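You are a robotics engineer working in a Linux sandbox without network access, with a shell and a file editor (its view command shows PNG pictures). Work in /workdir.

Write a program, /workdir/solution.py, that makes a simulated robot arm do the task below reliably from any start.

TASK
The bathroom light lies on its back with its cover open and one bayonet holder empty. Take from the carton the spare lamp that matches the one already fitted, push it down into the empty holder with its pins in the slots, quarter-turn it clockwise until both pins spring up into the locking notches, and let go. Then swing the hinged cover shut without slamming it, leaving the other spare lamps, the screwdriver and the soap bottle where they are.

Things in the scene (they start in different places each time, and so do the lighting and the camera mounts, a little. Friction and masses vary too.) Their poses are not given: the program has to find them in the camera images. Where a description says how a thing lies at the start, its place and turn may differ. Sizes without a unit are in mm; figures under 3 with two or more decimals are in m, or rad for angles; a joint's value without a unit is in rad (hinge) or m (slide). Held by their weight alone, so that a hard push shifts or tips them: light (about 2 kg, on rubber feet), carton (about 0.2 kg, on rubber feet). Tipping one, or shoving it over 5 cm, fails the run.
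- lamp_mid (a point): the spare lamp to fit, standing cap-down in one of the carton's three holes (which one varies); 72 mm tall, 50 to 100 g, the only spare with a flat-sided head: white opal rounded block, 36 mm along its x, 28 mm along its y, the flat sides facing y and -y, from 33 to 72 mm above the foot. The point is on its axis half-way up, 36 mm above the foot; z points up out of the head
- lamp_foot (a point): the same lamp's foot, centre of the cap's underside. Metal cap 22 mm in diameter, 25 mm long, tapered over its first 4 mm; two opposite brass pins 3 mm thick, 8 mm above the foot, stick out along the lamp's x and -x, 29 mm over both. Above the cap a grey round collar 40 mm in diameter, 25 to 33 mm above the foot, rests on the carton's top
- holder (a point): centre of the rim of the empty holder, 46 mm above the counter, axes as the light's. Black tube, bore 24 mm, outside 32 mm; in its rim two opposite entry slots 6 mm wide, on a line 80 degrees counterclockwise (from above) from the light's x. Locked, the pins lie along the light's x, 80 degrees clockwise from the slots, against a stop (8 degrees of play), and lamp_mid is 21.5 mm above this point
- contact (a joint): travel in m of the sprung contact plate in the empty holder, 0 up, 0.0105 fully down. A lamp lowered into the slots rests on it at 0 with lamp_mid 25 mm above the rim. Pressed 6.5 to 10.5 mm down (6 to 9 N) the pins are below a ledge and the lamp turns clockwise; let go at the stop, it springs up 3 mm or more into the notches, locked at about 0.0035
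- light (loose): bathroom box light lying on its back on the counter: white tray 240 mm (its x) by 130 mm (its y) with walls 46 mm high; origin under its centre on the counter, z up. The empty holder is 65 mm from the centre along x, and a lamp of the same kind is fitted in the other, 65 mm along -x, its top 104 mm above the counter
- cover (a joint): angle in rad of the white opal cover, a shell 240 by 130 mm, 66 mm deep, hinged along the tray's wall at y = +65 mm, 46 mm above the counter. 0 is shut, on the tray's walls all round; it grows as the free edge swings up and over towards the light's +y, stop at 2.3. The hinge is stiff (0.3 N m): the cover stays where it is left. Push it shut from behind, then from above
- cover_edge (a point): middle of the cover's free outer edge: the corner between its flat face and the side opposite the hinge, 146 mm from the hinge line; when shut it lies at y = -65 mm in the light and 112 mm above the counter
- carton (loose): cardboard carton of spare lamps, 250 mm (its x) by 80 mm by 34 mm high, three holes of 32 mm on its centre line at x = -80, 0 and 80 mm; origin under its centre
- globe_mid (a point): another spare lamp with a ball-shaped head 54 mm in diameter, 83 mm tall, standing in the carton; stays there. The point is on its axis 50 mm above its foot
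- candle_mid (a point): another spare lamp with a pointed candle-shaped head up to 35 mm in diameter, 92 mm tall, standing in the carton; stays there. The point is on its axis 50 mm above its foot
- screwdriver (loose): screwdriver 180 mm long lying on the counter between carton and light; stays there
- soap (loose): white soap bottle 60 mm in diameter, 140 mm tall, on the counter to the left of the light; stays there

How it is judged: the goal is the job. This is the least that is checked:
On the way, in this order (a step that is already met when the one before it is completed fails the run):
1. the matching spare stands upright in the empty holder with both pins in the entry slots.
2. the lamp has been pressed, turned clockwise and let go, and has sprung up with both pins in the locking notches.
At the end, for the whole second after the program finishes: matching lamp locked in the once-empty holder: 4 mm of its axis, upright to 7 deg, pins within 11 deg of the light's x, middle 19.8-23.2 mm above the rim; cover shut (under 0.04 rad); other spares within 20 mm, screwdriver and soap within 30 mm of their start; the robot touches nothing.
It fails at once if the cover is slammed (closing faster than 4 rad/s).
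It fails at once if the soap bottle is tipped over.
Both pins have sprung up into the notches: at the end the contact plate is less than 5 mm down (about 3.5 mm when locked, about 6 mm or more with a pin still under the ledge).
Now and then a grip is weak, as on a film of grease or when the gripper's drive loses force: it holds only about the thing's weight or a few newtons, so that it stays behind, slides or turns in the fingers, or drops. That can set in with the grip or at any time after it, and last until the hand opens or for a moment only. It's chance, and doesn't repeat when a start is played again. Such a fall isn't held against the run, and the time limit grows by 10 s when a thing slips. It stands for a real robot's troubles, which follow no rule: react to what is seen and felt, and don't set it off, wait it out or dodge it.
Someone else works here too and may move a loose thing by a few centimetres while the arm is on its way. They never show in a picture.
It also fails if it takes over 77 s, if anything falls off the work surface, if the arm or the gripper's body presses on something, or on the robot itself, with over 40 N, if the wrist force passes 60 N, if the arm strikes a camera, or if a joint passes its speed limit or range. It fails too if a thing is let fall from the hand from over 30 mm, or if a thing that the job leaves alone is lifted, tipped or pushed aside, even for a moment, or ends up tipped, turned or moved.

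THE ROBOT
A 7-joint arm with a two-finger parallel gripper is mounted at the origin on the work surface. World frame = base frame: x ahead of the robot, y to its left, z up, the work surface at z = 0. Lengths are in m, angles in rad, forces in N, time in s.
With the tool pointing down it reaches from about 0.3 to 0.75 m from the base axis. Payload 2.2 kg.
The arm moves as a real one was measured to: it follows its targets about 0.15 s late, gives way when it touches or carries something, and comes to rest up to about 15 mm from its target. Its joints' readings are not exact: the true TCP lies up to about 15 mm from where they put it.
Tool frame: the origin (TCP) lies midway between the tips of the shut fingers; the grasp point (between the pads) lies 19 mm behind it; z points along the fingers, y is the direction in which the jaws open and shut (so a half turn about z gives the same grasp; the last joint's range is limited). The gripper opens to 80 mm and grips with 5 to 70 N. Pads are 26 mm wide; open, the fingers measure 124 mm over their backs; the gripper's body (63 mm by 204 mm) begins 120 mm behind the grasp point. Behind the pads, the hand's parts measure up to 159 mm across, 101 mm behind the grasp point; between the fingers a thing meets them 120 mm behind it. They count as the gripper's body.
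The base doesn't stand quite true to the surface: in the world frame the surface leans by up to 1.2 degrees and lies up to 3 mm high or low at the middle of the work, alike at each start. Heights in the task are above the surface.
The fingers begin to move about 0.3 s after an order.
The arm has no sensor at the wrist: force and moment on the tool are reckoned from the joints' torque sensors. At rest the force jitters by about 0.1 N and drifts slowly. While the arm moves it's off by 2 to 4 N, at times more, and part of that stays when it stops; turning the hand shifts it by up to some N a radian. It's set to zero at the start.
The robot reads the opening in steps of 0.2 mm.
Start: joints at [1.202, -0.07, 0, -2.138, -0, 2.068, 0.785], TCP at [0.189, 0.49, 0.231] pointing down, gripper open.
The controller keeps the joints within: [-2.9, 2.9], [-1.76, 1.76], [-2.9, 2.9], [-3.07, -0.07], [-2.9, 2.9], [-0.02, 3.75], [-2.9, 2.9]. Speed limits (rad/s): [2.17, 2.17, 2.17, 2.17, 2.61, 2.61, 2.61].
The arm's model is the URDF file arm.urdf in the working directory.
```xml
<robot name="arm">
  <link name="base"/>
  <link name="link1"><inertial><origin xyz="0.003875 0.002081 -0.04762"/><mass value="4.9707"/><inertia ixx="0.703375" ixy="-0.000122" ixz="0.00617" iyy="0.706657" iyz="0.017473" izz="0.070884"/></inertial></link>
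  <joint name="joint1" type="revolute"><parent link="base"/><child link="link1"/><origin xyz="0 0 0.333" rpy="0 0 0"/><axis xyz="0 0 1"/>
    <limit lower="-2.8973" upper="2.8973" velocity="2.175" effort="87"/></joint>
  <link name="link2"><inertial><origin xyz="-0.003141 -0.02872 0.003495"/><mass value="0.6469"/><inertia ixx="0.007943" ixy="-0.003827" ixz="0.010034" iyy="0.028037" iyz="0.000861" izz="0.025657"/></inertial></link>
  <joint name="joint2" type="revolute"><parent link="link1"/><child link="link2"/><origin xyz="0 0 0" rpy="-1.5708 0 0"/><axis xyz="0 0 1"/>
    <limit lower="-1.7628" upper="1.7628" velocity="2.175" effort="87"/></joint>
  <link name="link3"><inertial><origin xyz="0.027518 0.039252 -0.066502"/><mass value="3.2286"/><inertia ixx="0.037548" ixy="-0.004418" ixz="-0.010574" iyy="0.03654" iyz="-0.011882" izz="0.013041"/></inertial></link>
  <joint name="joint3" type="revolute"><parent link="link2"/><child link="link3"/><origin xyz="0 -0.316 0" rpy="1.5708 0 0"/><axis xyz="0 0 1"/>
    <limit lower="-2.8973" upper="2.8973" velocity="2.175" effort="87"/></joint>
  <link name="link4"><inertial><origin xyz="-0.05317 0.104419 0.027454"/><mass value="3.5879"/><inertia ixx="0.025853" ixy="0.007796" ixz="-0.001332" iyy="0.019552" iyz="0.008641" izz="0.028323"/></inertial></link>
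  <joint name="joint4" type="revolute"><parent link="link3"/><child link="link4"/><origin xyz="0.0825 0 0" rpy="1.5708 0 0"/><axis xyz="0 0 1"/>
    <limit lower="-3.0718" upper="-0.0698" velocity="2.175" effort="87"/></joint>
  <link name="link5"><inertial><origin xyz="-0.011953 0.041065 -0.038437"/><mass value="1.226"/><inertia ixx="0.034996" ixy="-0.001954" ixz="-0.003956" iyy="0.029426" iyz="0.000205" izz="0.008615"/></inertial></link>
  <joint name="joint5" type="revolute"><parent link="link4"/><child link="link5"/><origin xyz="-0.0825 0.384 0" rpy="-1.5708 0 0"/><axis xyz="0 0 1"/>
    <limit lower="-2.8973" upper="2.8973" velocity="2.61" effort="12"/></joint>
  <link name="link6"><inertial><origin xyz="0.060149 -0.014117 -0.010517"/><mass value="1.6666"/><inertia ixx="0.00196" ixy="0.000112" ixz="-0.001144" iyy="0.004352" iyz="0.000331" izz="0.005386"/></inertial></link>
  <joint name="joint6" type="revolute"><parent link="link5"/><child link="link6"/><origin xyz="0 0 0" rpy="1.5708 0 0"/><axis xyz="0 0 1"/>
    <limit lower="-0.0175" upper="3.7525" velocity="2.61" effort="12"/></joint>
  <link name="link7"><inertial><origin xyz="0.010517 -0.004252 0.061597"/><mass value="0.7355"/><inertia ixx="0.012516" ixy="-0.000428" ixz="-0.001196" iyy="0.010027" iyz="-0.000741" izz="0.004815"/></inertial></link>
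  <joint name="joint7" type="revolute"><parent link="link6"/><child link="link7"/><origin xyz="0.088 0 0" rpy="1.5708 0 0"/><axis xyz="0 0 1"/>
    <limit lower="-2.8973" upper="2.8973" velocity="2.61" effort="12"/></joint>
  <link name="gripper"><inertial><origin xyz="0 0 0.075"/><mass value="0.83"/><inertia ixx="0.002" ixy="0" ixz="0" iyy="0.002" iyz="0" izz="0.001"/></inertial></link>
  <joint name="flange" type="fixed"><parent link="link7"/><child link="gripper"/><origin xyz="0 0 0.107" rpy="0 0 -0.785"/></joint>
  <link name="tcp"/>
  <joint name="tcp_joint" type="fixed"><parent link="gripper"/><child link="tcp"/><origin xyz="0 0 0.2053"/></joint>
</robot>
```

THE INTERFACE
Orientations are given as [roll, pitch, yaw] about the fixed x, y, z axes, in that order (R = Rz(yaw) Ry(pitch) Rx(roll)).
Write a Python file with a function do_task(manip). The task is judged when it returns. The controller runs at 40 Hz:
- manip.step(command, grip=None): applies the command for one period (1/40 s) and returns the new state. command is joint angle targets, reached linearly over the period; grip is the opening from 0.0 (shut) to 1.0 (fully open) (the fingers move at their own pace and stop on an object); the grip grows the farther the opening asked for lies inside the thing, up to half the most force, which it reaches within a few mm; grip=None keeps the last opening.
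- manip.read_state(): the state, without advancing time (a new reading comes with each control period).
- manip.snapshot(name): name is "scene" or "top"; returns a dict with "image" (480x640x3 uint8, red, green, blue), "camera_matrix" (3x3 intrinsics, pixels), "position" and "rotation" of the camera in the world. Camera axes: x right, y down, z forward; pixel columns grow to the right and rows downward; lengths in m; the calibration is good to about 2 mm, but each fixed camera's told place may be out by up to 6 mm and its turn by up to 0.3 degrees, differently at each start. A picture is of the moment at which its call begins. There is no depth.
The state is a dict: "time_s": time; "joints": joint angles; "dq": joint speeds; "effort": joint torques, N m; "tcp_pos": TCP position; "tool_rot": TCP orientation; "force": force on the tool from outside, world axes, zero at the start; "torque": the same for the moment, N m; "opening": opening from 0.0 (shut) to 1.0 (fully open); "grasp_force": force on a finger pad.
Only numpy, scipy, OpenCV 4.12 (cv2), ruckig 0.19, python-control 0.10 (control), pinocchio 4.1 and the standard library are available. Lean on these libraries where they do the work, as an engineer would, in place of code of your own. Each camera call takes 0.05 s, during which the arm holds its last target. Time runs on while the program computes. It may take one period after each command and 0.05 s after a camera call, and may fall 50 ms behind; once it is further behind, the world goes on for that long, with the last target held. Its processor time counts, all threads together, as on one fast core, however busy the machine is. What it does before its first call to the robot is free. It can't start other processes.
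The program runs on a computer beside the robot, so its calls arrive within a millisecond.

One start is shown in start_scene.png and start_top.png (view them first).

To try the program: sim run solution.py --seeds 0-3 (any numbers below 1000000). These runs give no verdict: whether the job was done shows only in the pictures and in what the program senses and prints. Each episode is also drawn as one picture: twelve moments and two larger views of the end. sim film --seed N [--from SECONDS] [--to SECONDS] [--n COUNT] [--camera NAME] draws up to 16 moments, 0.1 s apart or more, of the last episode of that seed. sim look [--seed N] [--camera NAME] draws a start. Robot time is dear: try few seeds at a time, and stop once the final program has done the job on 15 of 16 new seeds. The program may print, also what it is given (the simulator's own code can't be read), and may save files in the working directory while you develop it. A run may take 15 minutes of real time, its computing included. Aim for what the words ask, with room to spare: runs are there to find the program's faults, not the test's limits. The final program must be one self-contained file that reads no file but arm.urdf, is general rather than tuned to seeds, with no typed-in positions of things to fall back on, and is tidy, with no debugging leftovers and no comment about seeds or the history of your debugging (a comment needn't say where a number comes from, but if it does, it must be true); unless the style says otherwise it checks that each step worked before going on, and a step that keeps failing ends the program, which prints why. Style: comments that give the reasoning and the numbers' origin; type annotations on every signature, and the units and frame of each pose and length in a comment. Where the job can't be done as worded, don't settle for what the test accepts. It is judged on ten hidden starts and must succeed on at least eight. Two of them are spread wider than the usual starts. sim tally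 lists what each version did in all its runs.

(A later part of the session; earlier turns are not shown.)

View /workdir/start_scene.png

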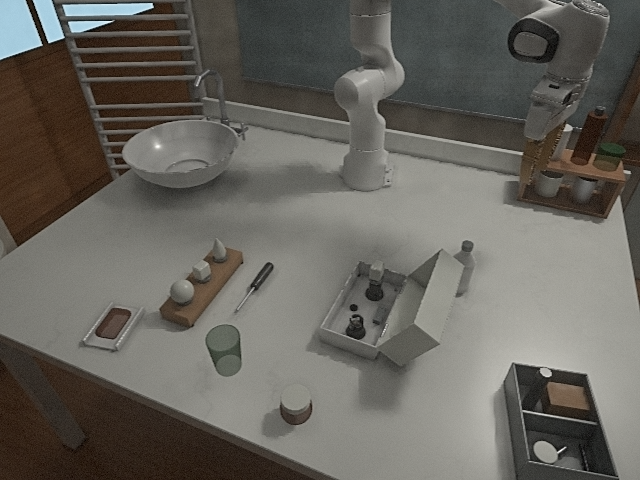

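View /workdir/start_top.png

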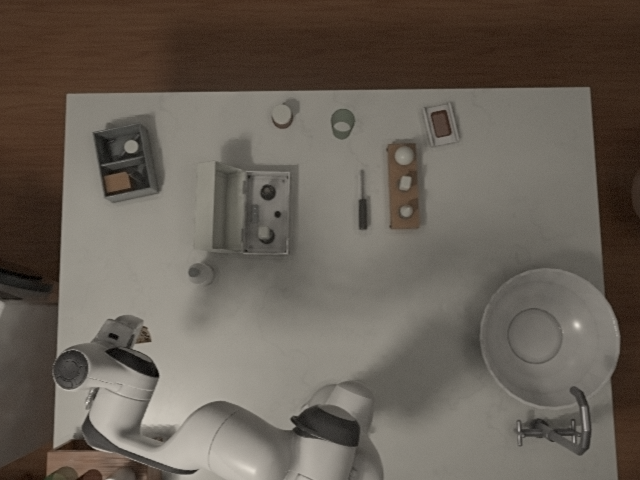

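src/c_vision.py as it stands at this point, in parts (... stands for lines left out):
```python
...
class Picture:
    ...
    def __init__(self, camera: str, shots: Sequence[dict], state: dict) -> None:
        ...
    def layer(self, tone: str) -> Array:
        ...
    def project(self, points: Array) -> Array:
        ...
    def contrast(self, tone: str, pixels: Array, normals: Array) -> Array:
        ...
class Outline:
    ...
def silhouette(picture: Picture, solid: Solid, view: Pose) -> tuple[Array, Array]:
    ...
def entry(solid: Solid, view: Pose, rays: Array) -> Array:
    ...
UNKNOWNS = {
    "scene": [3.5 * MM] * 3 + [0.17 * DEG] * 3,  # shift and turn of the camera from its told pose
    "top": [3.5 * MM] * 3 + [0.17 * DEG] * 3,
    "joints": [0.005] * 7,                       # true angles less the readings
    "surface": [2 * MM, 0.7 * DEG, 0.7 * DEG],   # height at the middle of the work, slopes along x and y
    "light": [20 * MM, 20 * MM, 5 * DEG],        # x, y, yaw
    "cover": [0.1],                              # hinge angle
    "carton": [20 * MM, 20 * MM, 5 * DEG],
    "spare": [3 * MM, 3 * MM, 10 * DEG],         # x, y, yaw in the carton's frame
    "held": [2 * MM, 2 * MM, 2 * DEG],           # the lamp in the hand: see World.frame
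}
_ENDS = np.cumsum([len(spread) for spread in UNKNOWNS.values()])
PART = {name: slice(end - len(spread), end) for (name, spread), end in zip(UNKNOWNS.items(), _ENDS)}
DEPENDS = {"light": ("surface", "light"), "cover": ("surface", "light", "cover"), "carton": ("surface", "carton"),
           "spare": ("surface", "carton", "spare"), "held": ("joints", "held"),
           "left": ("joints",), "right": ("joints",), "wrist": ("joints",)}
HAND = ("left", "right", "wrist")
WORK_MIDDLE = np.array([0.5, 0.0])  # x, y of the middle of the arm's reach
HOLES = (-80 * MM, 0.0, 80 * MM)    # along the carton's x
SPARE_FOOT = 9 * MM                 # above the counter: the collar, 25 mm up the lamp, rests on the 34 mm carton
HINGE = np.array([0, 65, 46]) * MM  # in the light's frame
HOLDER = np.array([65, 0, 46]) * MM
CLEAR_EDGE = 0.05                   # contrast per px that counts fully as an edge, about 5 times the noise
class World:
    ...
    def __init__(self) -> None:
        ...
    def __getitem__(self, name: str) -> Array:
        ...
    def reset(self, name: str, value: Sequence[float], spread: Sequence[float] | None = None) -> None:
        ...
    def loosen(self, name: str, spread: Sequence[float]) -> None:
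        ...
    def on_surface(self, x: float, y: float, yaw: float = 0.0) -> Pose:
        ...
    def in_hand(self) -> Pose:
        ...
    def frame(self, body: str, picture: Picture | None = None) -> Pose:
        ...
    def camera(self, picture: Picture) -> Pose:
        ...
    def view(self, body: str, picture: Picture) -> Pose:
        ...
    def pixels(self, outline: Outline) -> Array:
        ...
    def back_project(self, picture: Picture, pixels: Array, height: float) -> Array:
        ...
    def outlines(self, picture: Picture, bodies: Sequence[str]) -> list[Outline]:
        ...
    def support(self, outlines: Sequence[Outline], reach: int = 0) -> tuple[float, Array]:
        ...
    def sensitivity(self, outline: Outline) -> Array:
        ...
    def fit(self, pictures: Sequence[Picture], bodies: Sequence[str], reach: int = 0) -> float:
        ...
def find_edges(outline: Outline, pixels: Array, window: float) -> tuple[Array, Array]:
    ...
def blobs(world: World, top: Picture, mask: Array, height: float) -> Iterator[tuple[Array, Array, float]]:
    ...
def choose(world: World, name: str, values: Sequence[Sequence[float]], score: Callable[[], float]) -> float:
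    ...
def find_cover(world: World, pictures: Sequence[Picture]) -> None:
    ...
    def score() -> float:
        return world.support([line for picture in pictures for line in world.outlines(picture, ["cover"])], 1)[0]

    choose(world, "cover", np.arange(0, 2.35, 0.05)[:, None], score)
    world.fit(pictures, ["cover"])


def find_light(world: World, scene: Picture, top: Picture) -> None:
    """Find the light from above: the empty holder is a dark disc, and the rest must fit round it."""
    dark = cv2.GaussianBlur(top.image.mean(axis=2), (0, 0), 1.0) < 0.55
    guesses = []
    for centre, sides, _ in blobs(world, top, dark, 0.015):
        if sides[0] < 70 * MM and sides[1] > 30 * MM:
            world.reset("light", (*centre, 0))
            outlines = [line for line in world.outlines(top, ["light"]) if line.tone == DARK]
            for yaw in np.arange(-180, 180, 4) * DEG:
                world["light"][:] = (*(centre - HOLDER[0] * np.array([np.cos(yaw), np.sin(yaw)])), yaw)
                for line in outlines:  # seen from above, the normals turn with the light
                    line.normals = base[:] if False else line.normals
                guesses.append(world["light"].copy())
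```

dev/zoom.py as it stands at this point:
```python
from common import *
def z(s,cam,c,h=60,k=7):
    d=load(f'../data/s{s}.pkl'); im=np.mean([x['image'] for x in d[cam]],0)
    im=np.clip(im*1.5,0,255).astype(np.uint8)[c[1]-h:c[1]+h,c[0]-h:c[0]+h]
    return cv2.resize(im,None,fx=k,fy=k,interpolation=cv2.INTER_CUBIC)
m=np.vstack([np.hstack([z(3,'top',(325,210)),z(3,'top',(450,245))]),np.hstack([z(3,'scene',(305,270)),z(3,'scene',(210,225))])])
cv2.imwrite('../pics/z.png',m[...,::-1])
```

```bash
cd /workdir; python3 - <<'E'
s=open('src/c_vision.py').read()
s=s[:s.index('def find_light')]+'''def find_light(world: World, scene: Picture, top: Picture) -> None:
    """Find the light: from above the empty holder is a dark disc, and the other dark parts must fit round it."""
    grey = cv2.GaussianBlur(top.image.mean(axis=2), (0, 0), 0.8)
    darkness = 1 - grey / cv2.morphologyEx(grey, cv2.MORPH_CLOSE, np.ones((25, 25)))  # blind to broad shadows
    grommet, fitted = np.array([[0, -35, 8]]) * MM, turned([(19, 10)], -65) * MM

    def dark_parts() -> float:
        view = world.view("light", top)
        return sum(cv2.remap(darkness, top.project(apply(view, part))[None].astype(np.float32), None,
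                             cv2.INTER_LINEAR).mean() for part in (grommet, fitted))

    def score() -> float:
        return sum(world.support([line for line in world.outlines(picture, ["light"]) if line.tone == DARK], 9)[0]
                   for picture in (scene, top)) / 2

    guesses = []
    for (x, y), sides, _ in blobs(world, top, darkness > 0.45, 0.015):
        if sides[0] < 70 * MM and sides[1] > 30 * MM:
            yaws = np.arange(-180, 180, 3) * DEG
            choose(world, "light", np.c_[x - HOLDER[0] * np.cos(yaws), y - HOLDER[0] * np.sin(yaws), yaws], dark_parts)
            guesses.append(world["light"].copy())
    if not guesses or choose(world, "light", guesses, score) < 0.4:
        raise Failure("the light is not to be seen")
    world.bodies.add("light")
    world.fit([scene, top], ["light"], 9)
    find_cover(world, [scene, top])


def find_carton(world: World, scene: Picture, top: Picture) -> None:
    """Find the carton: from above, the brown patch that is nearest to its size."""
    brown = cv2.GaussianBlur(top.image[..., 0] - top.image[..., 2], (0, 0), 1.0) > 0.3 * top.image[..., 1]
    patches = [(np.abs(sides - (250 * MM, 80 * MM)).sum(), *centre, wrap(heading, np.pi))
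               for centre, sides, heading in blobs(world, top, brown, 0.03)]
    if not patches or min(patches)[0] > 60 * MM:
        raise Failure("the carton is not to be seen")
    world.reset("carton", min(patches)[1:])
    world.bodies.add("carton")
    world.fit([scene, top], ["carton"], 9)


def find_spare(world: World, scene: Picture, top: Picture) -> None:
    """Tell the three spares apart by their silhouettes, and find the turn of the flat-sided one."""
    def score(body: str) -> float:
        return sum(world.support(world.outlines(picture, [body]), 1)[0] for picture in (scene, top))

    scores, places = {}, {}
    for hole in HOLES:
        world.holes = {"globe": hole, "candle": hole}
        scores["globe", hole], scores["candle", hole] = score("globe"), score("candle")
        turns = [(hole, 0, yaw) for yaw in np.arange(-90, 90, 15) * DEG]
        scores["spare", hole] = choose(world, "spare", turns, lambda: score("spare"))
        places[hole] = world["spare"].copy()
    lamps = ("spare", "globe", "candle")
    order = max(itertools.permutations(HOLES), key=lambda holes: sum(scores[pair] for pair in zip(lamps, holes)))
    world.dbg = sorted(sum(scores[pair] for pair in zip(lamps, holes)) for holes in itertools.permutations(HOLES))[-2:]
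    world.holes = dict(zip(lamps[1:], order[1:]))
    world.bodies.update(lamps)
    world.reset("spare", places[order[0]])
    world.fit([scene, top], ["carton", "spare"])


'''
open('src/c_vision.py','w').write(s)
E
cat > dev/lib.py <<'E'
import os,glob,pickle,time,sys,types; os.chdir('/workdir')
S=types.ModuleType('S'); sys.modules['S']=S
exec(compile(''.join(open(f).read() for f in sorted(glob.glob('src/*.py'))),'all','exec'),S.__dict__)
globals().update({k:v for k,v in S.__dict__.items() if not k.startswith('__')})
np.set_printoptions(precision=2,suppress=True,linewidth=180); cv2.setNumThreads(1)
def start(s,n=2):
    d=pickle.load(open(f'data/s{s}.pkl','rb')); return [Picture(c,d[c][:n],d['state']) for c in('scene','top')]
def overlay(w,pic,bodies,h=60,k=4,c=None):
    ls=w.outlines(pic,bodies); P=np.vstack([w.pixels(l) for l in ls]) if ls else np.array([[320.,240]])
    c=((P.min(0)+P.max(0))/2 if c is None else np.array(c)).astype(int)
    im=cv2.getRectSubPix(np.clip(pic.image*170,0,255).astype(np.uint8),(2*h,2*h),(c[0]-.5,c[1]-.5)); im=cv2.resize(im,None,fx=k,fy=k,interpolation=cv2.INTER_CUBIC)
    for l in ls:
        for p in (w.pixels(l)-c+h+.5)*k-.5: cv2.circle(im,(int(round(p[0])),int(round(p[1]))),1,{'dark':(0,255,0),'warm':(0,100,255),'pale':(255,0,0),'either':(255,0,255)}[l.tone],-1)
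    return im
def sheet(ims,n,f='pics/z.png'):
    ims=ims+[ims[0]*0]*(-len(ims)%n); cv2.imwrite(f,np.vstack([np.hstack(ims[i:i+n]) for i in range(0,len(ims),n)])[...,::-1])
E
cat > dev/t1.py <<'E'
from lib import *
ims=[]
for s in range(24):
    sc,tp=start(s); w=World(); T=[time.process_time()]
    for f in (find_light,find_carton,find_spare): f(w,sc,tp); T.append(time.process_time())
    print(s,'L',w['light']*[1,1,57.3],w['cover'],'C',w['carton']*[1,1,57.3],'S',w['spare']*[1e3,1e3,57.3],np.array(w.dbg),'surf',w['surface']*[1e3,57.3,57.3],np.diff(T))
    if s in (0,4,6,8): ims+=[overlay(w,p,b) for b in (['light','cover'],['carton','spare','globe','candle']) for p in (sc,tp)]
sheet(ims,4)
E
OMP_NUM_THREADS=1 python3 dev/t1.py
```

View /workdir/pics/z.png

```text
0 L [  0.49   0.14 -13.94] [2.04] C [ 0.46 -0.17 21.89] S [-80.16  -0.64 -21.65] [4.02 4.76] surf [2.61 0.65 0.53] [0.14 0.01 0.05]
1 L [ 0.62  0.05 12.76] [2.11] C [ 0.43 -0.21  9.3 ] S [ 0.01 -0.5   9.11] [3.23 3.61] surf [0.4  0.76 0.25] [0.12 0.01 0.04]
2 L [  0.52   0.15 -11.68] [2.13] C [  0.44  -0.38 -15.  ] S [ 78.99   0.34 -29.97] [4.07 4.74] surf [2.33 0.65 0.29] [0.14 0.01 0.04]
3 L [ 0.56 -0.01  2.37] [2.14] C [  0.47  -0.3  -25.89] S [ 1.26  0.06 -5.23] [3.44 3.79] surf [0.81 0.5  0.08] [0.14 0.01 0.05]
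4 L [  0.65   0.02 -12.17] [1.99] C [ 0.43 -0.2  -1.71] S [79.29 -1.2  -3.89] [3.54 3.96] surf [0.67 0.37 0.2 ] [0.15 0.01 0.04]
5 L [ 0.65  0.07 -6.04] [2.19] C [  0.38  -0.19 -26.14] S [ -1.08  -0.4  -26.37] [3.68 4.06] surf [1.24 0.27 0.26] [0.13 0.01 0.04]
Traceback (most recent call last):
  File "/workdir/dev/t1.py", line 5, in <module>
    for f in (find_light,find_carton,find_spare): f(w,sc,tp); T.append(time.process_time())
                                                  ~^^^^^^^^^
  File "all", line 498, in find_carton
S.Failure: the carton is not to be seen
```

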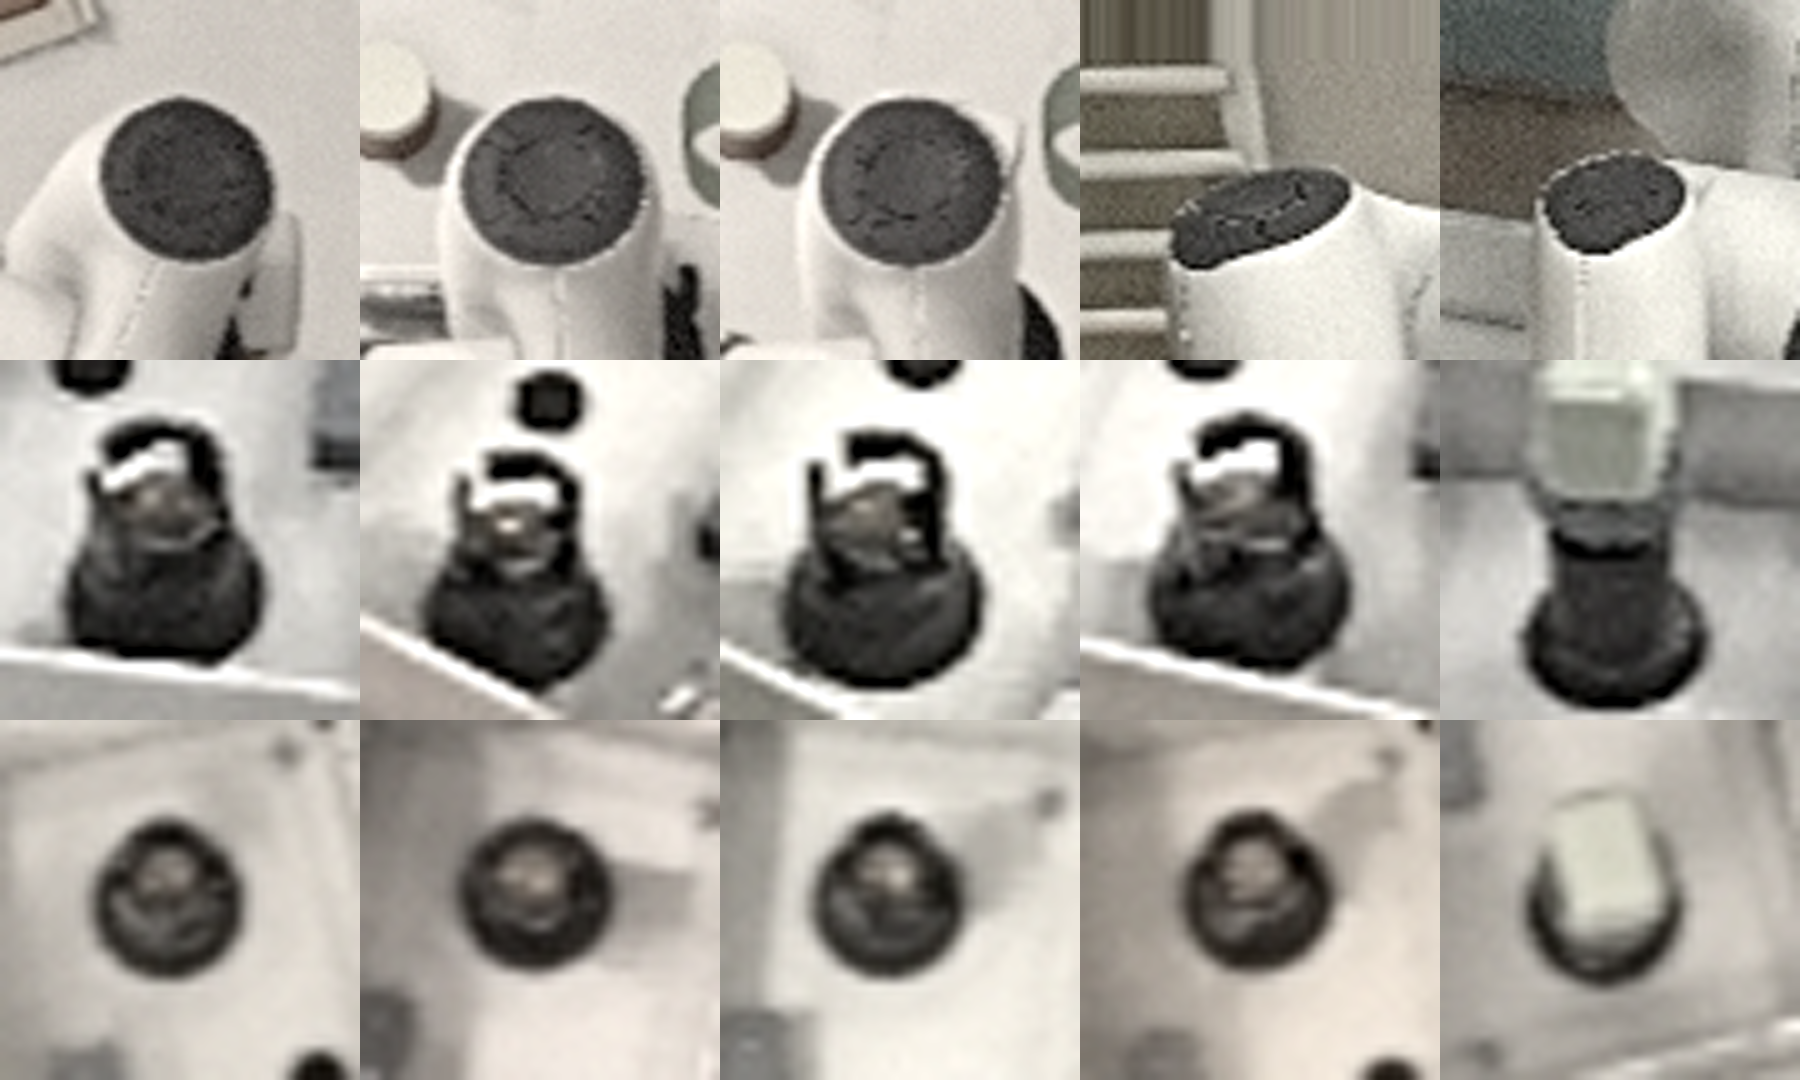

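```bash
cd /workdir; cat > dev/t2.py <<'E'
from lib import *
ims=[]
for s in range(24):
    sc,top=start(s); w=World()
    r=cv2.GaussianBlur(top.image[..., 0] - top.image[..., 2], (0, 0), 1.0)/top.image[...,1].clip(.05)
    print(s,[(c.round(2),sd.round(3)) for c,sd,h in blobs(w,top,r>.3,.03) if sd[0]>.08], np.percentile(r[150:320,340:530],[50,96,98]))
    if s in(6,20): ims.append(np.clip(r*255,0,255).astype(np.uint8)[...,None].repeat(3,2))
sheet(ims,2)
E
OMP_NUM_THREADS=1 python3 dev/t2.py
```

View /workdir/pics/z.png

```text
0 [(array([ 0.46, -0.17]), array([0.24, 0.08])), (array([0.55, 0.04]), array([1.95, 1.39]))] [-0.    0.36  0.42]
1 [(array([ 0.43, -0.2 ]), array([0.25, 0.08])), (array([0.54, 0.1 ]), array([1.94, 1.24]))] [0.   0.43 0.48]
2 [(array([0.23, 0.8 ]), array([0.1 , 0.02])), (array([ 0.45, -0.38]), array([0.25, 0.08])), (array([0.55, 0.02]), array([1.99, 1.43]))] [0.   0.33 0.39]
3 [(array([ 0.47, -0.31]), array([0.25, 0.08])), (array([0.55, 0.12]), array([1.96, 1.34]))] [0.   0.36 0.42]
4 [(array([ 0.42, -0.2 ]), array([0.25, 0.08])), (array([0.56, 0.08]), array([1.99, 1.41]))] [-0.    0.36  0.41]
5 [(array([ 0.38, -0.19]), array([0.24, 0.08])), (array([0.53, 0.03]), array([1.96, 1.41]))] [0.   0.35 0.41]
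6 [(array([ 0.53, -0.22]), array([0.18, 0.07])), (array([0.46, 0.05]), array([1.93, 1.19]))] [-0.    0.28  0.32]
7 [(array([ 0.58, -0.17]), array([0.25, 0.08])), (array([0.55, 0.08]), array([1.97, 1.39]))] [-0.    0.32  0.38]
8 [(array([ 0.55, -0.35]), array([0.25, 0.08])), (array([0.53, 0.01]), array([1.96, 1.42]))] [-0.    0.36  0.42]
9 [(array([ 0.57, -0.31]), array([0.25, 0.08])), (array([0.56, 0.05]), array([1.99, 1.42]))] [0.   0.33 0.39]
10 [(array([ 0.56, -0.41]), array([0.25, 0.09])), (array([0.51, 0.04]), array([1.96, 1.41]))] [-0.    0.39  0.45]
11 [(array([ 0.54, -0.36]), array([0.25, 0.08])), (array([0.51, 0.07]), array([1.98, 1.36]))] [0.   0.35 0.41]
12 [(array([ 0.53, -0.29]), array([0.24, 0.09])), (array([0.54, 0.04]), array([1.97, 1.41]))] [-0.    0.36  0.41]
13 [(array([ 0.61, -0.14]), array([0.24, 0.08])), (array([0.49, 0.06]), array([1.95, 1.31]))] [0.   0.29 0.35]
14 [(array([ 0.65, -0.2 ]), array([0.25, 0.08])), (array([0.51, 0.06]), array([1.94, 1.36]))] [-0.    0.33  0.38]
15 [(array([0.53, 0.08]), array([1.98, 1.41]))] [-0.    0.25  0.29]
16 [(array([ 0.43, -0.21]), array([0.25, 0.08])), (array([0.57, 0.08]), array([1.99, 1.4 ]))] [0.   0.38 0.44]
17 [(array([ 0.53, -0.28]), array([0.23, 0.07])), (array([0.52, 0.08]), array([1.94, 1.39]))] [0.   0.26 0.31]
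18 [(array([ 0.46, -0.39]), array([0.25, 0.08])), (array([0.44, 0.1 ]), array([1.94, 1.19]))] [-0.    0.37  0.42]
19 [(array([ 0.52, -0.26]), array([0.25, 0.08])), (array([0.55, 0.04]), array([1.97, 1.41]))] [0.   0.31 0.36]
20 [(array([0.21, 0.8 ]), array([0.12, 0.03])), (array([0.51, 0.  ]), array([1.96, 1.43]))] [0.01 0.23 0.27]
21 [(array([ 0.58, -0.36]), array([0.25, 0.08])), (array([ 0.51, -0.31]), array([1.24, 1.16]))] [0.01 0.31 0.35]
22 [(array([ 0.52, -0.32]), array([0.25, 0.09])), (array([0.8, 0.1]), array([1.95, 1.02]))] [-0.    0.34  0.4 ]
23 [(array([ 0.51, -0.36]), array([0.25, 0.08])), (array([0.52, 0.04]), array([1.97, 1.42]))] [-0.    0.37  0.43]
```

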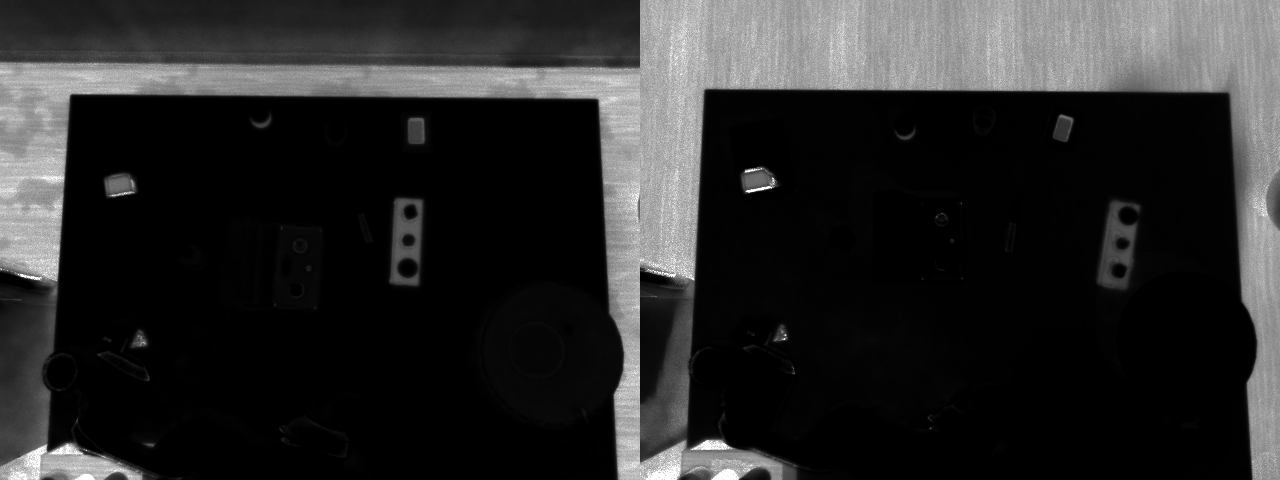

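```bash
cd /workdir; python3 - <<'E'
s=open('src/c_vision.py').read()
s=s.replace('''    brown = cv2.GaussianBlur(top.image[..., 0] - top.image[..., 2], (0, 0), 1.0) > 0.3 * top.image[..., 1]
''','''    red, green, blue = cv2.split(cv2.GaussianBlur(top.image, (0, 0), 1.0))
''').replace('''               for centre, sides, heading in blobs(world, top, brown, 0.03)]''','''               for level in (0.1, 0.17, 0.25)  # glare washes the colour out
               for centre, sides, heading in blobs(world, top, red - blue > level * green, 0.03)]''')
open('src/c_vision.py','w').write(s)
E
OMP_NUM_THREADS=1 python3 dev/t1.py
```

View /workdir/pics/z.png

```text
0 L [  0.49   0.14 -13.94] [2.04] C [ 0.46 -0.17 21.89] S [-80.16  -0.64 -21.66] [4.02 4.76] surf [2.61 0.65 0.53] [0.14 0.01 0.04]
1 L [ 0.62  0.05 12.76] [2.11] C [ 0.43 -0.21  9.3 ] S [ 0.01 -0.5   9.16] [3.23 3.61] surf [0.41 0.76 0.25] [0.12 0.01 0.04]
2 L [  0.52   0.15 -11.68] [2.13] C [  0.44  -0.38 -14.99] S [ 78.99   0.35 -30.  ] [4.07 4.74] surf [2.33 0.65 0.29] [0.14 0.01 0.04]
3 L [ 0.56 -0.01  2.37] [2.14] C [  0.47  -0.3  -25.88] S [ 1.27  0.07 -5.24] [3.44 3.79] surf [0.81 0.5  0.08] [0.14 0.01 0.04]
4 L [  0.65   0.02 -12.17] [1.99] C [ 0.43 -0.2  -1.7 ] S [79.29 -1.2  -3.92] [3.54 3.96] surf [0.67 0.37 0.2 ] [0.16 0.01 0.05]
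5 L [ 0.65  0.07 -6.04] [2.19] C [  0.38  -0.19 -26.14] S [ -1.09  -0.4  -26.37] [3.68 4.04] surf [1.23 0.27 0.26] [0.13 0.01 0.04]
6 L [ 0.43  0.1  -3.46] [2.2] C [ 0.51 -0.21 -3.22] S [79.64 -1.36 28.12] [3.15 3.54] surf [1.58 0.69 0.08] [0.12 0.01 0.04]
Traceback (most recent call last):
  File "/workdir/dev/t1.py", line 5, in <module>
    for f in (find_light,find_carton,find_spare): f(w,sc,tp); T.append(time.process_time())
                                                  ~^^^^^^^^^
  File "all", line 486, in find_light
S.Failure: the light is not to be seen
```

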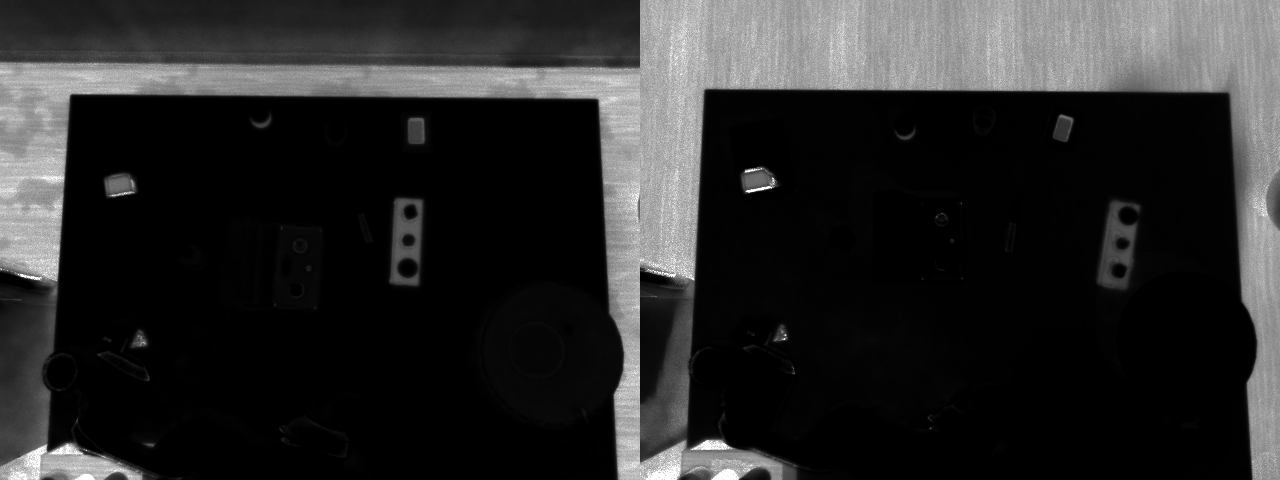

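```bash
cd /workdir; python3 - <<'E'
s=open('src/c_vision.py').read()
s=s.replace('''    for (x, y), sides, _ in blobs(world, top, darkness > 0.45, 0.015):
        if sides[0] < 70 * MM and sides[1] > 30 * MM:
            yaws = np.arange(-180, 180, 3) * DEG
            choose(world, "light", np.c_[x - HOLDER[0] * np.cos(yaws), y - HOLDER[0] * np.sin(yaws), yaws], dark_parts)
            guesses.append(world["light"].copy())
''','''    yaws = np.arange(-180, 180, 3) * DEG
    arms = HOLDER[0] * np.c_[np.cos(yaws), np.sin(yaws)]
    for level in (0.4, 0.5, 0.6, 0.7):  # a sharp shadow can join the disc at the lower levels
        for centre, sides, _ in blobs(world, top, darkness > level, 0.015):
            if sides[0] < 60 * MM and sides[1] > 33 * MM:
                choose(world, "light", np.c_[centre - arms, yaws], dark_parts)
                guesses.append(world["light"].copy())
''')
open('src/c_vision.py','w').write(s)
E
OMP_NUM_THREADS=1 python3 dev/t1.py
```

```text
0 L [  0.49   0.14 -13.94] [2.04] C [ 0.46 -0.17 21.89] S [-80.16  -0.64 -21.66] [4.02 4.76] surf [2.62 0.65 0.53] [0.18 0.01 0.05]
1 L [ 0.62  0.05 12.78] [2.11] C [ 0.43 -0.21  9.3 ] S [ 0.   -0.5   9.14] [3.23 3.61] surf [0.41 0.76 0.24] [0.16 0.01 0.05]
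2 L [  0.52   0.15 -11.61] [2.13] C [  0.44  -0.38 -14.99] S [ 78.99   0.34 -30.  ] [4.07 4.74] surf [2.34 0.65 0.28] [0.17 0.01 0.05]
3 L [ 0.56 -0.01  2.4 ] [2.14] C [  0.47  -0.3  -25.89] S [ 1.24  0.08 -5.23] [3.44 3.79] surf [0.83 0.49 0.1 ] [0.19 0.01 0.05]
4 L [  0.65   0.02 -12.04] [1.99] C [ 0.43 -0.2  -1.71] S [79.28 -1.27 -3.85] [3.54 3.96] surf [0.76 0.36 0.14] [0.19 0.01 0.05]
5 L [ 0.65  0.07 -5.94] [2.19] C [  0.38  -0.19 -26.14] S [ -1.06  -0.43 -26.42] [3.68 4.04] surf [1.28 0.25 0.26] [0.2  0.01 0.05]
6 L [ 0.43  0.1  -3.48] [2.2] C [ 0.51 -0.21 -3.21] S [79.46 -1.72 25.7 ] [3.15 3.54] surf [1.6  0.67 0.02] [0.16 0.01 0.05]
7 L [ 0.57  0.14 -7.82] [2.2] C [ 0.58 -0.17  4.36] S [ 0.67  0.26 -0.58] [3.7  4.35] surf [1.14 0.85 0.05] [0.22 0.01 0.05]
8 L [0.54 0.13 8.22] [2.15] C [ 0.55 -0.35 -9.96] S [ 82.5   -1.84 -24.64] [2.94 3.03] surf [ 1.15  0.71 -0.35] [0.18 0.01 0.05]
9 L [0.64 0.09 8.08] [2.13] C [ 0.57 -0.31 -9.18] S [-80.57   0.08 -35.62] [3.33 3.69] surf [1.61 0.55 0.27] [0.17 0.01 0.05]
10 L [  0.64   0.06 -10.01] [2.17] C [ 0.56 -0.41 -9.7 ] S [ -0.14  -0.47 -17.27] [3.43 3.9 ] surf [0.77 0.78 0.13] [0.17 0.01 0.05]
11 L [  0.6    0.09 -13.2 ] [2.03] C [  0.54  -0.36 -35.94] S [-80.61  -1.2   -2.92] [3.08 3.42] surf [ 1.83  0.55 -0.12] [0.18 0.01 0.05]
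12 L [ 0.48  0.05 -9.63] [2.03] C [ 0.53 -0.29 11.23] S [-0.58 -2.3   3.12] [3.13 3.38] surf [ 0.25  0.9  -0.34] [0.16 0.01 0.05]
13 L [ 0.54  0.05 -7.05] [2.09] C [ 0.6  -0.14 19.21] S [79.09  0.39 17.74] [4.01 4.62] surf [2.09 0.69 0.46] [0.17 0.01 0.05]
14 L [  0.55  -0.05 111.05] [0.04] C [ 0.66 -0.2  12.99] S [  0.24   0.2  -19.27] [3.41 4.14] surf [1.44 0.37 0.16] [0.17 0.01 0.05]
15 L [  0.52   0.19 -13.37] [2.06] C [ 0.6  -0.33 19.82] S [ 0.19 -0.62 17.47] [3.17 3.55] surf [0.65 0.94 0.07] [0.14 0.01 0.05]
16 L [ 0.55  0.13 -4.52] [1.95] C [ 0.44 -0.21 24.31] S [-0.96 -1.15  9.89] [3.69 3.88] surf [1.   0.47 0.17] [0.16 0.01 0.05]
17 L [ 0.57  0.12 -3.79] [1.98] C [ 0.54 -0.28 14.96] S [-80.17  -0.3   12.98] [3.58 4.01] surf [1.03 0.85 0.15] [0.16 0.01 0.05]
18 L [  0.6    0.06 -12.06] [1.94] C [  0.46  -0.39 -29.29] S [-0.24 -1.35 14.48] [3.47 3.88] surf [0.08 0.54 0.07] [0.16 0.01 0.05]
19 L [  0.43   0.15 -12.57] [2.19] C [  0.52  -0.26 -13.92] S [-80.23  -1.36  -1.43] [3.29 3.31] surf [ 1.37  0.51 -0.02] [0.14 0.01 0.05]
20 L [0.49 0.08 0.74] [1.99] C [  0.48  -0.44 -11.03] S [-81.    -1.23 -15.49] [3.28 4.01] surf [ 1.88  0.67 -0.19] [0.18 0.01 0.05]
21 L [  0.59   0.04 -11.9 ] [1.99] C [ 0.57 -0.36 -9.99] S [-78.84   0.4   28.36] [3.42 3.67] surf [2.59 0.7  0.13] [0.17 0.01 0.05]
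22 L [0.58 0.15 4.36] [1.95] C [ 0.52 -0.31 10.62] S [-78.76  -0.52 -30.24] [3.86 4.53] surf [1.85 0.61 0.22] [0.2  0.01 0.05]
23 L [  0.52   0.06 -11.49] [1.96] C [  0.51  -0.35 -17.38] S [-78.54  -0.26   1.59] [2.94 3.09] surf [ 1.14  0.74 -0.05] [0.17 0.01 0.05]
```

View /workdir/pics/z.png

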